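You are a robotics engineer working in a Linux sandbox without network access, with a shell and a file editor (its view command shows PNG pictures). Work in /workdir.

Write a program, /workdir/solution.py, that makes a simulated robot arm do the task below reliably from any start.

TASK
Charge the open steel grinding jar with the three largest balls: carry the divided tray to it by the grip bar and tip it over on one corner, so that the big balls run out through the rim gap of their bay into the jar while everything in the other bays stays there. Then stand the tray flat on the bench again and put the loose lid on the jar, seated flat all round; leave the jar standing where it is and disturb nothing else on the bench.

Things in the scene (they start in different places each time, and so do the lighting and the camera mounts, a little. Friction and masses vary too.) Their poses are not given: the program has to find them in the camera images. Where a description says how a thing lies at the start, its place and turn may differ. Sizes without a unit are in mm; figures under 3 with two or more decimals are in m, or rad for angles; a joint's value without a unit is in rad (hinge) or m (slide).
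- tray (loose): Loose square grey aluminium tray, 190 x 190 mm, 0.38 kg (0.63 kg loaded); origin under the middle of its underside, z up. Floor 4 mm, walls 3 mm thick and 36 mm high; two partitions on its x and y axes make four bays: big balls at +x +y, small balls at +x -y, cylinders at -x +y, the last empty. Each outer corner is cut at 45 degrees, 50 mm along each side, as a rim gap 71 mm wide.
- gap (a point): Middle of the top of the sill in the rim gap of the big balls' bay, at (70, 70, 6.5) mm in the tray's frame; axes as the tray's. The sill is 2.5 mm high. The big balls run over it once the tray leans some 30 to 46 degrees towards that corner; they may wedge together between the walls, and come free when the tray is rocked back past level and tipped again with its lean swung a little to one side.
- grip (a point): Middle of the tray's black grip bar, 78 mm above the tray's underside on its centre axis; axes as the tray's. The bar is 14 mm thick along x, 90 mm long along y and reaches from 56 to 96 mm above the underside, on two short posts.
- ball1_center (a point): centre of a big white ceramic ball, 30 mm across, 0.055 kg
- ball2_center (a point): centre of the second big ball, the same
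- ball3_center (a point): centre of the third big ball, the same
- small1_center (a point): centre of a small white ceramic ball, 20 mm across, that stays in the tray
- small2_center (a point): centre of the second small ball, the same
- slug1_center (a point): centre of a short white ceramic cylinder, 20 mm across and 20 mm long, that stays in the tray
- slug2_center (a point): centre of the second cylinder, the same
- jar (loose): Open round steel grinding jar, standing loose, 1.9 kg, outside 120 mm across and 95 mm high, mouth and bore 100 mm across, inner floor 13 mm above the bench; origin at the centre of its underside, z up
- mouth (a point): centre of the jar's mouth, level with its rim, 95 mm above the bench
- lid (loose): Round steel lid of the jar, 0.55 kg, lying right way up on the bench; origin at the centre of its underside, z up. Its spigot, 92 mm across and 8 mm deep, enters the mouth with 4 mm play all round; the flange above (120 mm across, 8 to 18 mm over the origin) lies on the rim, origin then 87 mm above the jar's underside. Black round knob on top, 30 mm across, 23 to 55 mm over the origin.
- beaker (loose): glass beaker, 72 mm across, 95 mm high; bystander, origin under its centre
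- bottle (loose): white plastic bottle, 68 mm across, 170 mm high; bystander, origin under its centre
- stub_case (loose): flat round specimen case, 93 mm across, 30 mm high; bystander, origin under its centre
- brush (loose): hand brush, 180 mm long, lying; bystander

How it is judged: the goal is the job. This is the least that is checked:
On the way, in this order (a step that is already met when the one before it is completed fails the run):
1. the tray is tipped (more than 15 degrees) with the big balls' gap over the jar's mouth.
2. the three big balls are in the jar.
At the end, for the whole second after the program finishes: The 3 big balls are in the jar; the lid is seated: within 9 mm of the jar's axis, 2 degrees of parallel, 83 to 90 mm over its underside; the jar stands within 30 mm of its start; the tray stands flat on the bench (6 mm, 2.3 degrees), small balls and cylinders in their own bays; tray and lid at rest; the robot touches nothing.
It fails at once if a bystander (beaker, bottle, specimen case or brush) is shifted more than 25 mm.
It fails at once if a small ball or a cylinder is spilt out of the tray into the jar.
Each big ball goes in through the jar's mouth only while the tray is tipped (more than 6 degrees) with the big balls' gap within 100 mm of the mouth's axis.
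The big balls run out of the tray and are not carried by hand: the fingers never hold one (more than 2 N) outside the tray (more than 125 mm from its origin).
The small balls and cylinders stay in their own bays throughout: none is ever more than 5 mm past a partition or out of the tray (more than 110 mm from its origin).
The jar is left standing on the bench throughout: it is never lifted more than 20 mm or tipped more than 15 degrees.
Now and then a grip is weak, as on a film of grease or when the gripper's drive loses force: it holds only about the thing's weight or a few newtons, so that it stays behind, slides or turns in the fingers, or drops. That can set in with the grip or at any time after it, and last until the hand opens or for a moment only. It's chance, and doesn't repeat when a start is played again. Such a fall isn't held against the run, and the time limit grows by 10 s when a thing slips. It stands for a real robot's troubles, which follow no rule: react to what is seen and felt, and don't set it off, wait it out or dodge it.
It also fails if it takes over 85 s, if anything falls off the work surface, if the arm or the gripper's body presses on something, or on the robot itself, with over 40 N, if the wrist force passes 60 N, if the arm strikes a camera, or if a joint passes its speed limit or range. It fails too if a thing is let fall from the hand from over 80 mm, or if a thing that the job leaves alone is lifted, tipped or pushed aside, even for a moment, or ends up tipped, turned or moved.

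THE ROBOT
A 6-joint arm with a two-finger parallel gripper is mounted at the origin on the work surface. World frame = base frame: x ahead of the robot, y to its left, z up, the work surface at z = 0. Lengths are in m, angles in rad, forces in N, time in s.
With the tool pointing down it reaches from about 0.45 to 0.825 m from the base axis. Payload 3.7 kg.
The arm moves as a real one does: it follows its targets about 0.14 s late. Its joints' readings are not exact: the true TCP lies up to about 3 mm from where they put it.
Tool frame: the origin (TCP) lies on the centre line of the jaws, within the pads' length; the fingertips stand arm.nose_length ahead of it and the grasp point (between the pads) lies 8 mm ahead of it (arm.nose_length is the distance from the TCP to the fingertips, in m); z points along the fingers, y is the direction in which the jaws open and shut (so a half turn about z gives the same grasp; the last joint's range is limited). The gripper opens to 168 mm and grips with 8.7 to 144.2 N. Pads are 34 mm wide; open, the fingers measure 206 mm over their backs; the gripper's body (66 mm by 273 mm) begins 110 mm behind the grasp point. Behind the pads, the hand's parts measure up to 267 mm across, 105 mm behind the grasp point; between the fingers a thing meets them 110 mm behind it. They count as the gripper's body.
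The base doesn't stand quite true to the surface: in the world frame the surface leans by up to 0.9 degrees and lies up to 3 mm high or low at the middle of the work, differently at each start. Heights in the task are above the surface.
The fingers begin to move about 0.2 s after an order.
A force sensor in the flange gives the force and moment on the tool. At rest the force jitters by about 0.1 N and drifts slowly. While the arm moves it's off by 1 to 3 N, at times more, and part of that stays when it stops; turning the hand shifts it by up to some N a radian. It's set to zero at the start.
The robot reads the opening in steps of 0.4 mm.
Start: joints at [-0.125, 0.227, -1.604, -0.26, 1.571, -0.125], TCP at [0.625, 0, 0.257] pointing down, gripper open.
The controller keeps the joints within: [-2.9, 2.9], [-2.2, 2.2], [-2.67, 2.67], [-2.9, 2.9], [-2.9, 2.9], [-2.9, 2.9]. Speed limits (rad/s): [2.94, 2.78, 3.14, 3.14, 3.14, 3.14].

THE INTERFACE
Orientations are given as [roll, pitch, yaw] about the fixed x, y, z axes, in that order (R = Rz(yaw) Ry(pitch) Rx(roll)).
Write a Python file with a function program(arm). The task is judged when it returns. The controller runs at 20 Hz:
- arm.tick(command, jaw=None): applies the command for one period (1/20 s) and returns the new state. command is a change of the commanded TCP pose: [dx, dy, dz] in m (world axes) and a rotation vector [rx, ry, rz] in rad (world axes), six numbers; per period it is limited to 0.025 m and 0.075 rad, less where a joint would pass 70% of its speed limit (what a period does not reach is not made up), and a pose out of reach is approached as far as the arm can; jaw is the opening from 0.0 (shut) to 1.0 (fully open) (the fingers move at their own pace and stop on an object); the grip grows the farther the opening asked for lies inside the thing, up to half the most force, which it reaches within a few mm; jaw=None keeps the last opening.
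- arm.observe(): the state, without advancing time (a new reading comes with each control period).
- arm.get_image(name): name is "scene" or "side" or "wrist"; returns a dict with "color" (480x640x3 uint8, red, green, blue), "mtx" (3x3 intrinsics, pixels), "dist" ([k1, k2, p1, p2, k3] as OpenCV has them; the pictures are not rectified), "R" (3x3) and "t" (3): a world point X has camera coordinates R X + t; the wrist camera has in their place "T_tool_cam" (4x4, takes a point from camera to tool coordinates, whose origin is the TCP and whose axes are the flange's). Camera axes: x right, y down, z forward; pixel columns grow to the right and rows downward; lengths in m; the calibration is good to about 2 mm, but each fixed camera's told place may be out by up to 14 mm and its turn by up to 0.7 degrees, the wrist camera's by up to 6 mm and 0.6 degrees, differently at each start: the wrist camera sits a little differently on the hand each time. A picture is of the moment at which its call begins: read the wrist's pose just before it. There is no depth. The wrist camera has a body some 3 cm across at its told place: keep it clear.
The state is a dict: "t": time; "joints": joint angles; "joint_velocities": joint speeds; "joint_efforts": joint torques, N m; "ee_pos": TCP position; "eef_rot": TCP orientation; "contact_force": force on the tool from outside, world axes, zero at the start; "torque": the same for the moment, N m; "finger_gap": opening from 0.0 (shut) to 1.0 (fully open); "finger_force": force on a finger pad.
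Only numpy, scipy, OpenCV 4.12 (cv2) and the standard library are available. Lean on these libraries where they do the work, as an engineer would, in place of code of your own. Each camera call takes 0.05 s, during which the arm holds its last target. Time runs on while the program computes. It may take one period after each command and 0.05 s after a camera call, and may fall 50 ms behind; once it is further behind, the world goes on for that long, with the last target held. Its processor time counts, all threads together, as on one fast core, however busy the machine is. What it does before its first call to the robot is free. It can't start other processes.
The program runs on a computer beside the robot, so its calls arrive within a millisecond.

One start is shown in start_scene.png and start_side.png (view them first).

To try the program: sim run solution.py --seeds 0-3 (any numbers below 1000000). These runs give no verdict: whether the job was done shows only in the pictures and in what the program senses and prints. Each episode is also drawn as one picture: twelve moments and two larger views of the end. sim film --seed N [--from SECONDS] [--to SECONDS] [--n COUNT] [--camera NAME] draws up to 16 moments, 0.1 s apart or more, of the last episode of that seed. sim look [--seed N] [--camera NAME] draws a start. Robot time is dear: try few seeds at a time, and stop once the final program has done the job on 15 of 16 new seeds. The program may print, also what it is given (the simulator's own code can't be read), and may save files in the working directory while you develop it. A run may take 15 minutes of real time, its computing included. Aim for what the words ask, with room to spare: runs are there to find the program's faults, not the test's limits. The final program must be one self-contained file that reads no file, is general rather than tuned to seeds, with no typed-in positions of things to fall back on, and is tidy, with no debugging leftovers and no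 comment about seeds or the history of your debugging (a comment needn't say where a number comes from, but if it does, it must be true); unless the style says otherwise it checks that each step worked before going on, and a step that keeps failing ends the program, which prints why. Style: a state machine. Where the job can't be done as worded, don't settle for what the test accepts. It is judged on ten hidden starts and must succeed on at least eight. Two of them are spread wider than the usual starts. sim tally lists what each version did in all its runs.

View /workdir/start_scene.png

View /workdir/start_side.png

```bash
cd /workdir; ls -la; sim --help; sim run --help; sim look --help; sim film --help; nproc; python3 -c "import cv2, scipy, numpy; print(cv2.__version__, scipy.__version__, numpy.__version__)"
```

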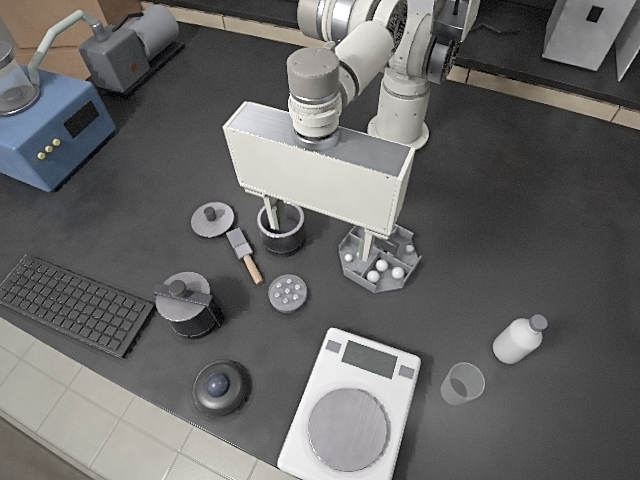

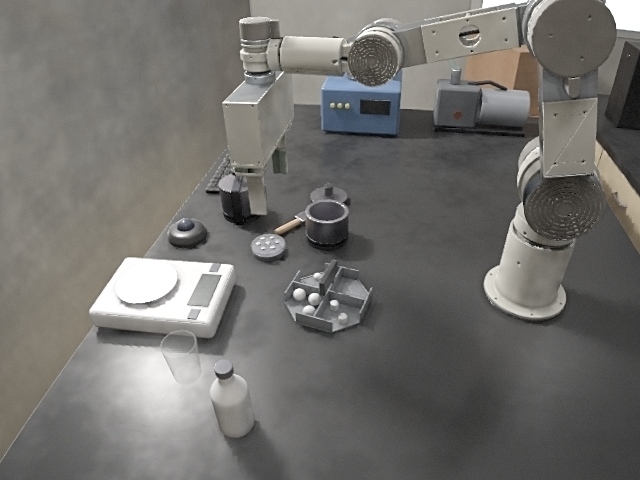

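```text
total 852
drwxr-xr-x  3 agent agent   4096 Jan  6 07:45 .
drwxr-xr-x 23 root  root    4096 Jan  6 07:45 ..
drwxr-xr-x  2 agent agent   4096 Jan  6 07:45 pics
-rw-r--r--  1 agent agent 467137 Jan  1  1970 start_scene.png
-rw-r--r--  1 agent agent 388082 Jan  1  1970 start_side.png
usage: sim [-h] {run,look,film,tally} ...

positional arguments:
  {run,look,film,tally}

options:
  -h, --help            show this help message and exit
usage: sim run [-h] [--seeds SEEDS] [--film] program

positional arguments:
  program

options:
  -h, --help     show this help message and exit
  --seeds SEEDS
  --film
usage: sim look [-h] [--seed SEED] [--camera CAMERA]

options:
  -h, --help       show this help message and exit
  --seed SEED
  --camera CAMERA
usage: sim film [-h] [--seed SEED] [--from START] [--to STOP] [--n N]
                [--camera CAMERA]

options:
  -h, --help       show this help message and exit
  --seed SEED
  --from START
  --to STOP
  --n N
  --camera CAMERA
4
4.12.0 1.16.1 2.3.5
```

```bash
cd /workdir; for s in 0 1 2 3 4 5; do for c in scene side wrist; do sim look --seed $s --camera $c; done; done; ls pics
```

```text
picture: /workdir/pics/look_1.png
picture: /workdir/pics/look_2.png
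picture: /workdir/pics/look_3.png
picture: /workdir/pics/look_4.png
picture: /workdir/pics/look_5.png
picture: /workdir/pics/look_6.png
picture: /workdir/pics/look_7.png
picture: /workdir/pics/look_8.png
picture: /workdir/pics/look_9.png
picture: /workdir/pics/look_10.png
picture: /workdir/pics/look_11.png
picture: /workdir/pics/look_12.png
picture: /workdir/pics/look_13.png
picture: /workdir/pics/look_14.png
picture: /workdir/pics/look_15.png
picture: /workdir/pics/look_16.png
picture: /workdir/pics/look_17.png
picture: /workdir/pics/look_18.png
look_1.png
look_10.png
look_11.png
look_12.png
look_13.png
look_14.png
look_15.png
look_16.png
look_17.png
look_18.png
look_2.png
look_3.png
look_4.png
look_5.png
look_6.png
look_7.png
look_8.png
look_9.png
```

```bash
cd /workdir; python3 -c "
import cv2,numpy as np
for k in range(2):
    rows=[np.hstack([cv2.imread(f'pics/look_{9*k+3*r+c+1}.png') for c in range(3)]) for r in range(3)]
    cv2.imwrite(f'm{k}.png',np.vstack(rows))
"
```

View /workdir/m0.png

View /workdir/m1.png

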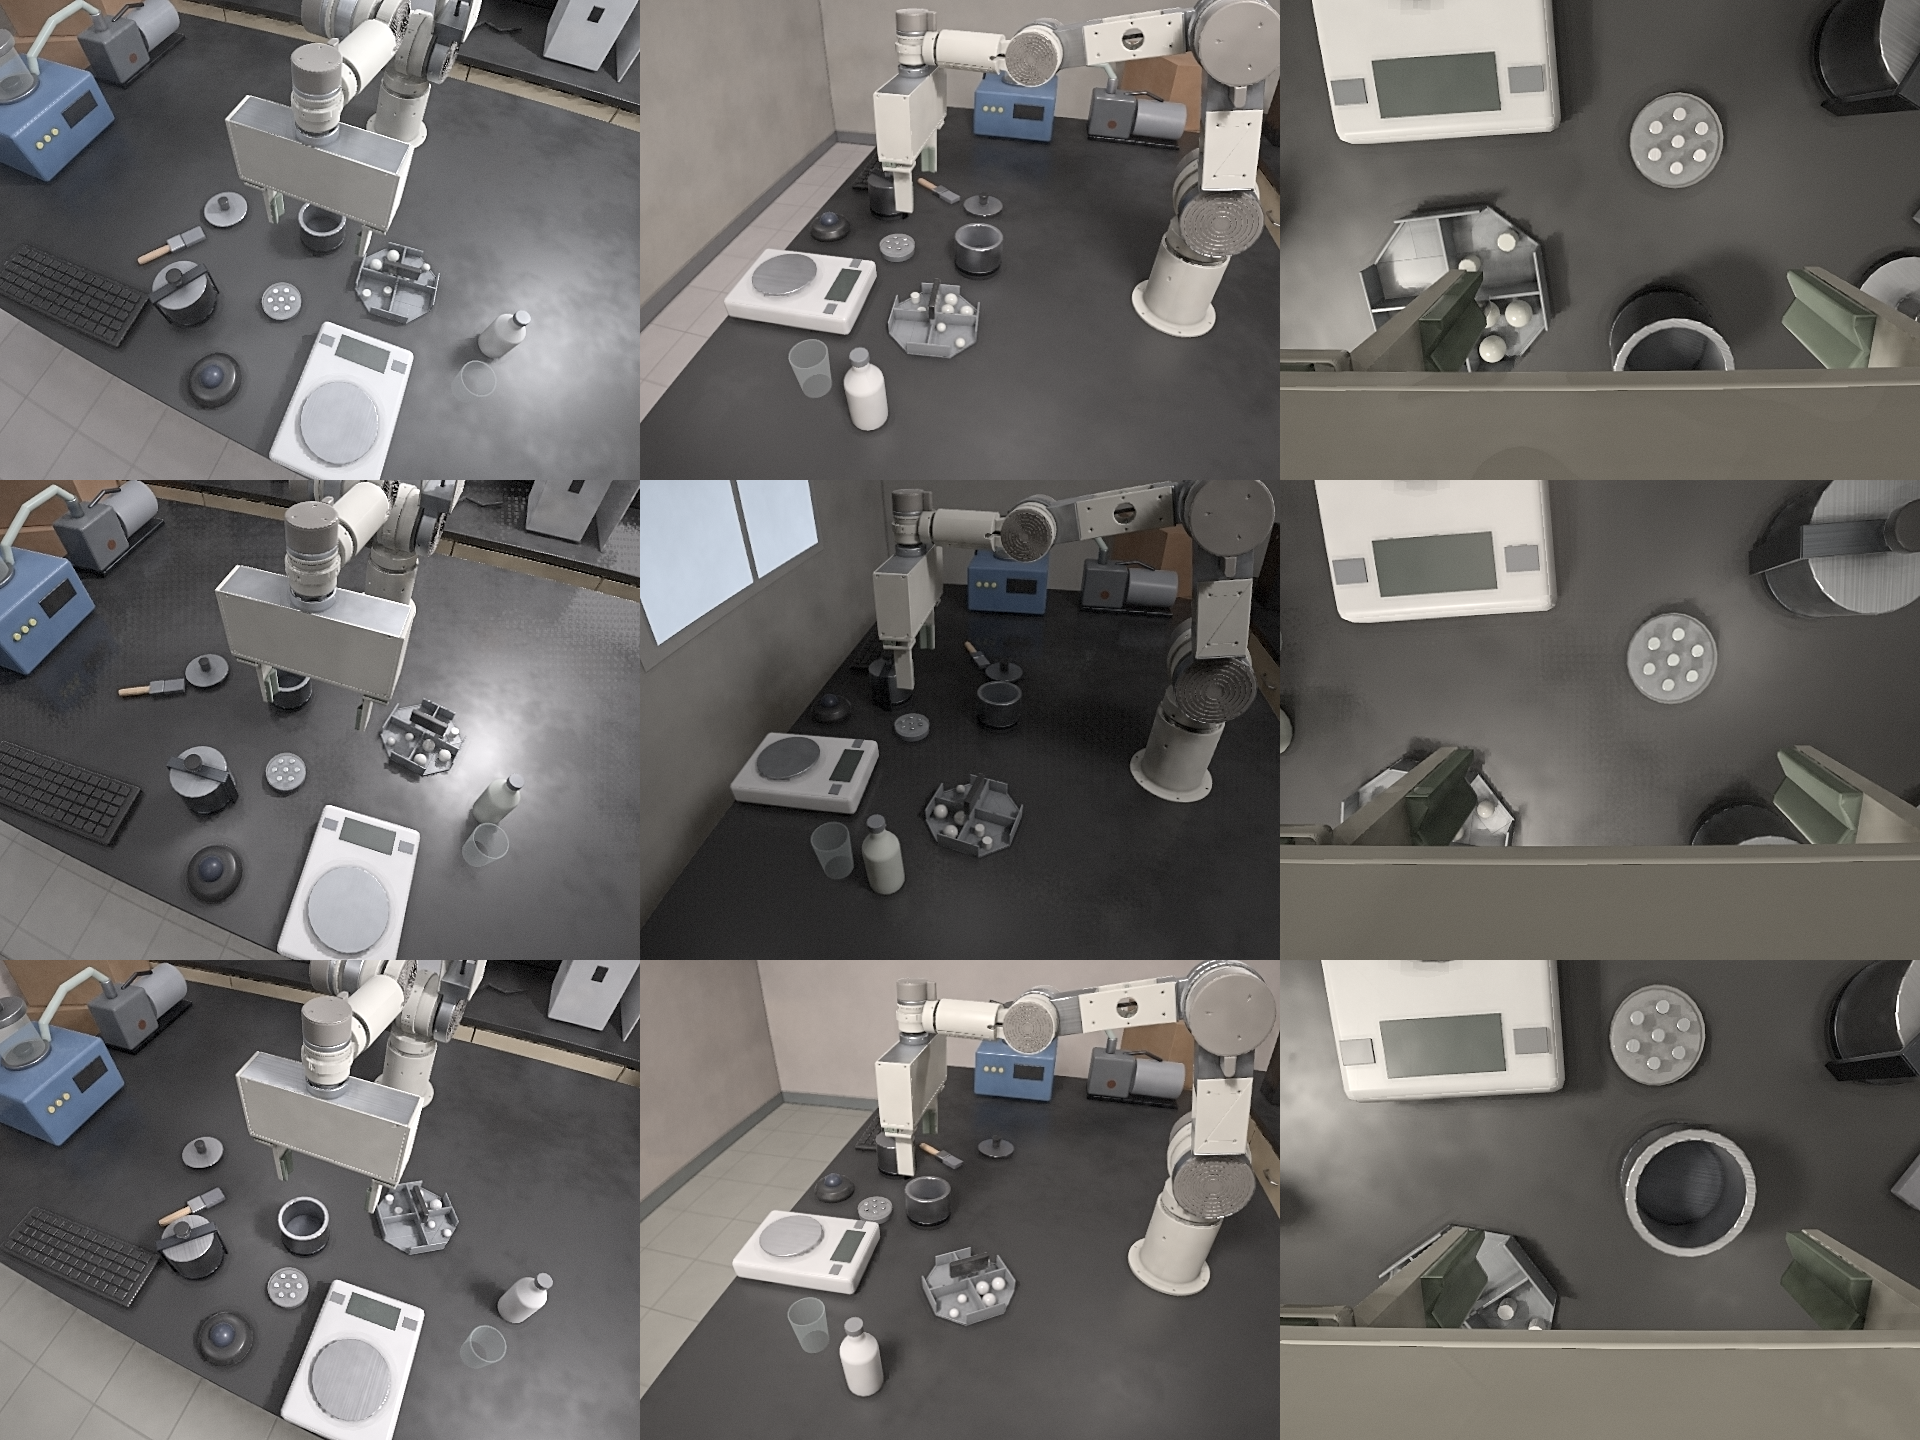

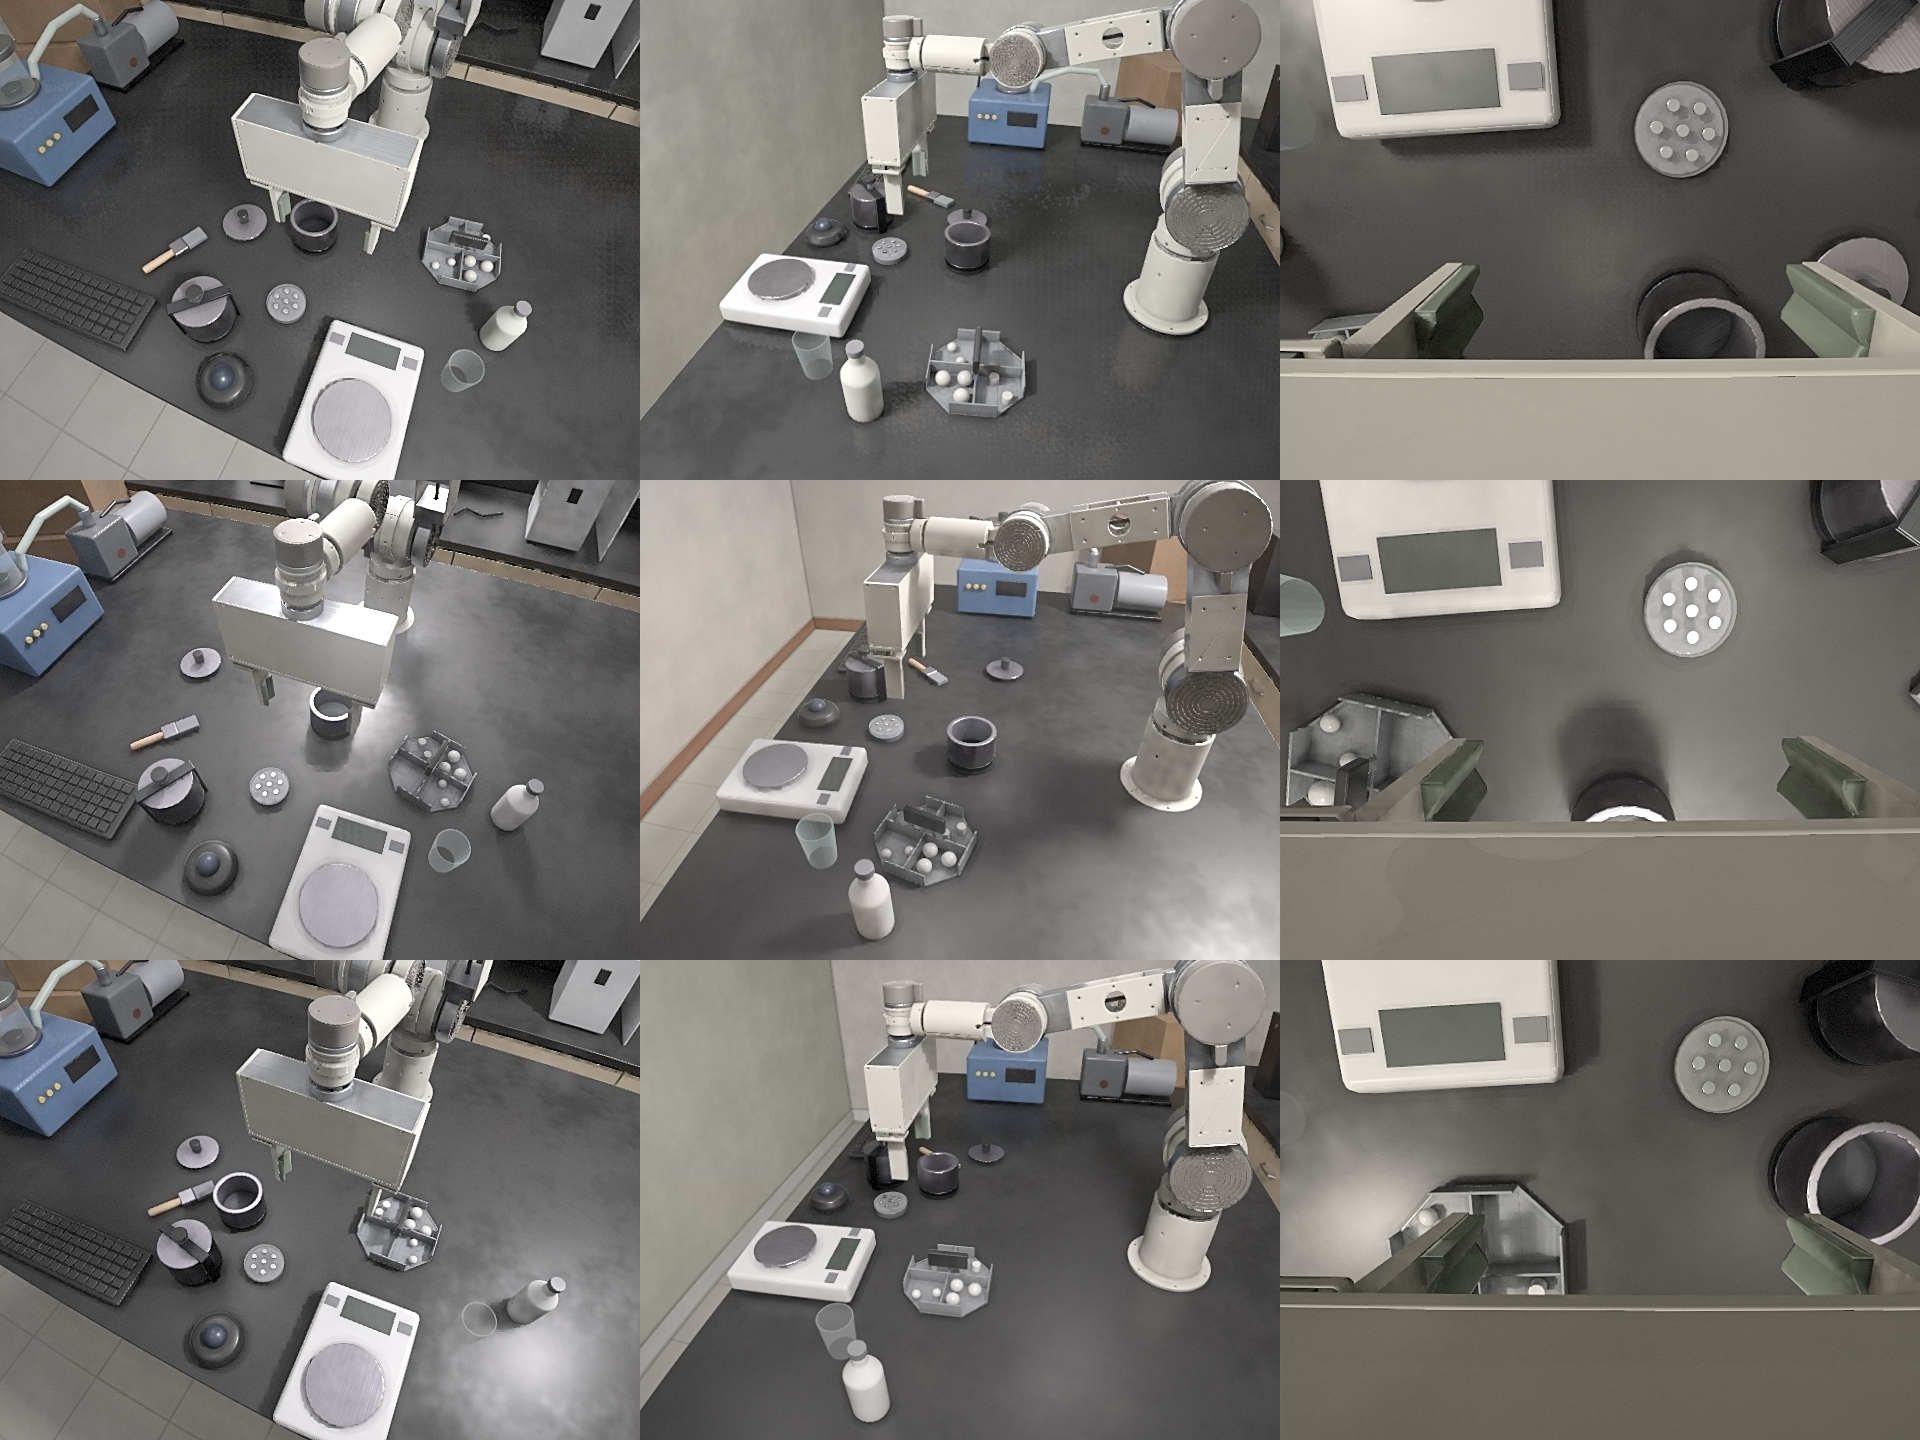

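```bash
mkdir -p /workdir/dev /workdir/data; cd /workdir; cat > dev/probe1.py <<'E'
import numpy as np, pickle, cv2
from scipy.spatial.transform import Rotation as Ro
def program(arm):
    np.set_printoptions(precision=4,suppress=True)
    s=arm.observe(); print(s, arm.nose_length, [a for a in dir(arm) if a[0]!='_'])
    ims=[];log=[]
    def snap(n):
        s=arm.observe(); im=arm.get_image(n); ims.append((n,s,im)); return im
    for n in ('scene','side','wrist'):
        im=snap(n); print(n,{k:v for k,v in im.items() if k!='color'})
    P=[np.array(s['ee_pos']),Ro.from_euler('xyz',s['eef_rot'])]
    R0=P[1]
    def go(p,R,T,jaw=None):
        n=int(T*20); p0,Ra=P; rv=(R*Ra.inv()).as_rotvec(); u0=0
        for i in range(1,n+1):
            x=i/n;u=x*x*(3-2*x)
            s=arm.tick(np.r_[(np.array(p)-p0)*(u-u0),rv*(u-u0)],jaw);u0=u;log.append(s)
        P[:]=[np.array(p,float),R]
        for i in range(8): s=arm.tick(np.zeros(6));log.append(s)
        print(round(s['t'],2),p,np.array(s['ee_pos']),(Ro.from_euler('xyz',s['eef_rot'])*R.inv()).as_rotvec(),np.array(s['joints']),np.array(s['contact_force']),np.array(s['torque']))
    for p in ([.5,.2,.3],[.47,0,.35],[.47,-.25,.3]):
        go(p,R0,1.5); snap('wrist');snap('scene');snap('side')
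    go([.6,0,.35],R0,1.5)
    for rv in ([.7,0,0],[0,0,0],[-.7,0,0],[0,0,0],[0,.7,0],[0,0,0],[0,-.7,0],[0,0,0],[0,0,1.5],[0,0,0]):
        go([.6,0,.35],Ro.from_rotvec(rv)*R0,1.6); snap('side')
    pickle.dump((ims,log),open('data/probe1.pkl','wb'))
E
sim run dev/probe1.py --seeds 0
```

```text
seed 0: ran (30.0 s)
  peaks (forces smoothed over 0.04 s; joint_speed as a share of its limit): {'wrist_N': 3.4, 'joint_speed': 0.7}
  printed:
    {'t': 0.0, 'joints': array([-0.1251,  0.2272, -1.6042, -0.2595,  1.5708, -0.1251]), 'joint_velocities': array([ 0.0005, -0.0003, -0.0008, -0.0003, -0.0007, -0.0001]), 'joint_efforts': array([ -0.3785, -44.7116,  37.0651,  -8.8048,  -0.018 ,   0.0035]), 'ee_pos': array([0.6248, 0.    , 0.257 ]), 'eef_rot': array([-3.1414,  0.0011,  0.    ]), 'contact_force': array([0., 0., 0.]), 'torque': array([-0.    , -0.0005,  0.0003]), 'finger_force': 0.0, 'finger_gap': 0.9999523866206403} 0.019 ['Unreachable', 'get_image', 'nose_length', 'observe', 'tick']
    scene {'mtx': array([[391.784 ,   0.    , 323.2574],
           [  0.    , 391.784 , 237.8148],
           [  0.    ,   0.    ,   1.    ]]), 'dist': array([-0.0713,  0.    ,  0.    ,  0.    ,  0.    ]), 'R': array([[-0.4017,  0.9155,  0.0207],
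           [ 0.7605,  0.3461, -0.5493],
           [-0.5101, -0.2049, -0.8353]]), 't': array([ 0.2332, -0.3441,  1.3029])}
    side {'mtx': array([[458.5531,   0.    , 315.1027],
           [  0.    , 458.5531, 237.5896],
           [  0.    ,   0.    ,   1.    ]]), 'dist': array([-0.118,  0.   ,  0.   ,  0.   ,  0.   ]), 'R': array([[-0.9759, -0.2173,  0.0199],
           [-0.143 ,  0.5681, -0.8104],
           [ 0.1649, -0.7937, -0.5855]]), 't': array([0.5205, 0.1605, 1.068 ])}
    wrist {'mtx': array([[417.3991,   0.    , 321.1693],
           [  0.    , 417.3991, 241.9666],
           [  0.    ,   0.    ,   1.    ]]), 'dist': array([-0.0326,  0.    ,  0.    ,  0.    ,  0.    ]), 'T_tool_cam': array([[-0.0012, -0.969 , -0.2471,  0.0837],
           [ 1.    , -0.0012, -0.0002, -0.0189],
           [-0.0001, -0.2471,  0.969 , -0.2008],
           [ 0.    ,  0.    ,  0.    ,  1.    ]])}
    2.05 [0.5, 0.2, 0.3] [0.5003 0.1996 0.3002] [-0.0003 -0.0007 -0.0007] [ 0.2343 -0.057  -1.7785 -0.1502  1.5708  0.235 ] [ 0.4611 -0.3007 -0.7392] [-0.0096 -0.0207 -0.0049]
    4.1 [0.47, 0, 0.35] [0.4701 0.0003 0.3503] [-0.0001 -0.0007  0.0006] [-0.1661 -0.2782 -1.8076  0.0418  1.5708 -0.1667] [-0.3162  0.3165 -0.1877] [0.0184 0.0086 0.0103]
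    6.15 [0.47, -0.25, 0.3] [ 0.4703 -0.2496  0.3008] [-0.0004 -0.0015  0.0008] [-0.6349 -0.077  -1.7961 -0.1487  1.5708 -0.6357] [ 0.1006  0.5524 -0.5179] [0.0302 0.0126 0.0092]
    8.2 [0.6, 0, 0.35] [ 0.6    -0.0003  0.3506] [-0.0002 -0.0013 -0.0005] [-0.1309  0.1168 -1.4446  0.0092  1.5708 -0.1304] [-0.1045 -0.1279 -0.2535] [-0.0098  0.0124  0.0028]
    10.2 [0.6, 0, 0.35] [ 0.6001 -0.      0.3506] [-0.0004 -0.0011 -0.0008] [-0.4303  0.2478 -1.2673  0.3932  2.1962 -0.5404] [-0.4095 -2.0887  6.4058] [-1.626  -0.0064  0.0129]
    12.25 [0.6, 0, 0.35] [ 0.6002 -0.      0.3511] [-0.0001 -0.0021 -0.    ] [-0.1305  0.1166 -1.444   0.0093  1.5709 -0.1304] [ 0.0584  0.6831 -0.1238] [0.0153 0.0103 0.0075]
    14.3 [0.6, 0, 0.35] [ 0.6002 -0.0001  0.3505] [-0.     -0.0011  0.0006] [ 0.1816  0.2177 -1.4329  0.0711  0.8847  0.2358] [-0.177  -2.1379 -6.1935] [ 1.7812  0.0247 -0.0098]
    16.35 [0.6, 0, 0.35] [0.6002 0.     0.3508] [-0.0004 -0.0017  0.    ] [-0.1302  0.1169 -1.4442  0.0091  1.5707 -0.1303] [-0.3443 -0.0249  0.0393] [ 0.0002  0.0224 -0.0008]
    18.4 [0.6, 0, 0.35] [ 0.5647 -0.001   0.3248] [-0.0017 -0.1056  0.0014] [-0.1076  0.9436 -0.0003  1.2195  1.5085 -0.0893] [-0.5086 -0.0473 -0.967 ] [-0.018  -1.5276 -0.0067]
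    20.45 [0.6, 0, 0.35] [ 0.5648 -0.0009  0.3245] [-0.0025 -0.1047 -0.0001] [-0.1469 -0.0663 -1.7904 -0.256   1.5836 -0.1462] [-0.1912  0.0798 -0.0608] [-0.0016  0.2903  0.0024]
    22.5 [0.6, 0, 0.35] [ 0.5646 -0.0011  0.3254] [-0.0023 -0.1065 -0.0014] [-0.2243  0.0398 -2.557  -1.819   1.7294 -0.1572] [0.1927 0.4801 1.2171] [0.0297 1.9482 0.0255]
    24.55 [0.6, 0, 0.35] [ 0.5644 -0.001   0.3247] [-0.002  -0.1056 -0.0003] [-0.1475 -0.0684 -1.7926 -0.257   1.5843 -0.1465] [ 0.4561 -0.043   0.0992] [0.0178 0.2804 0.0062]
    26.6 [0.6, 0, 0.35] [ 0.5646 -0.0009  0.3244] [ 0.1042 -0.0095 -0.0001] [-0.1945  0.0069 -1.6391 -0.0644  1.6737 -1.6949] [-11.9344  -7.5021  -0.0997] [-0.5261  0.4263  0.1468]
    28.65 [0.6, 0, 0.35] [ 0.5647 -0.0012  0.3244] [-0.0018 -0.1048 -0.0002] [-0.1478 -0.0668 -1.7912 -0.2564  1.5844 -0.1468] [ 0.7051 -0.0423  0.1137] [ 0.016   0.2686 -0.0002]
seed 0 drawn, picture: /workdir/pics/film_1_0.png
1 run
```

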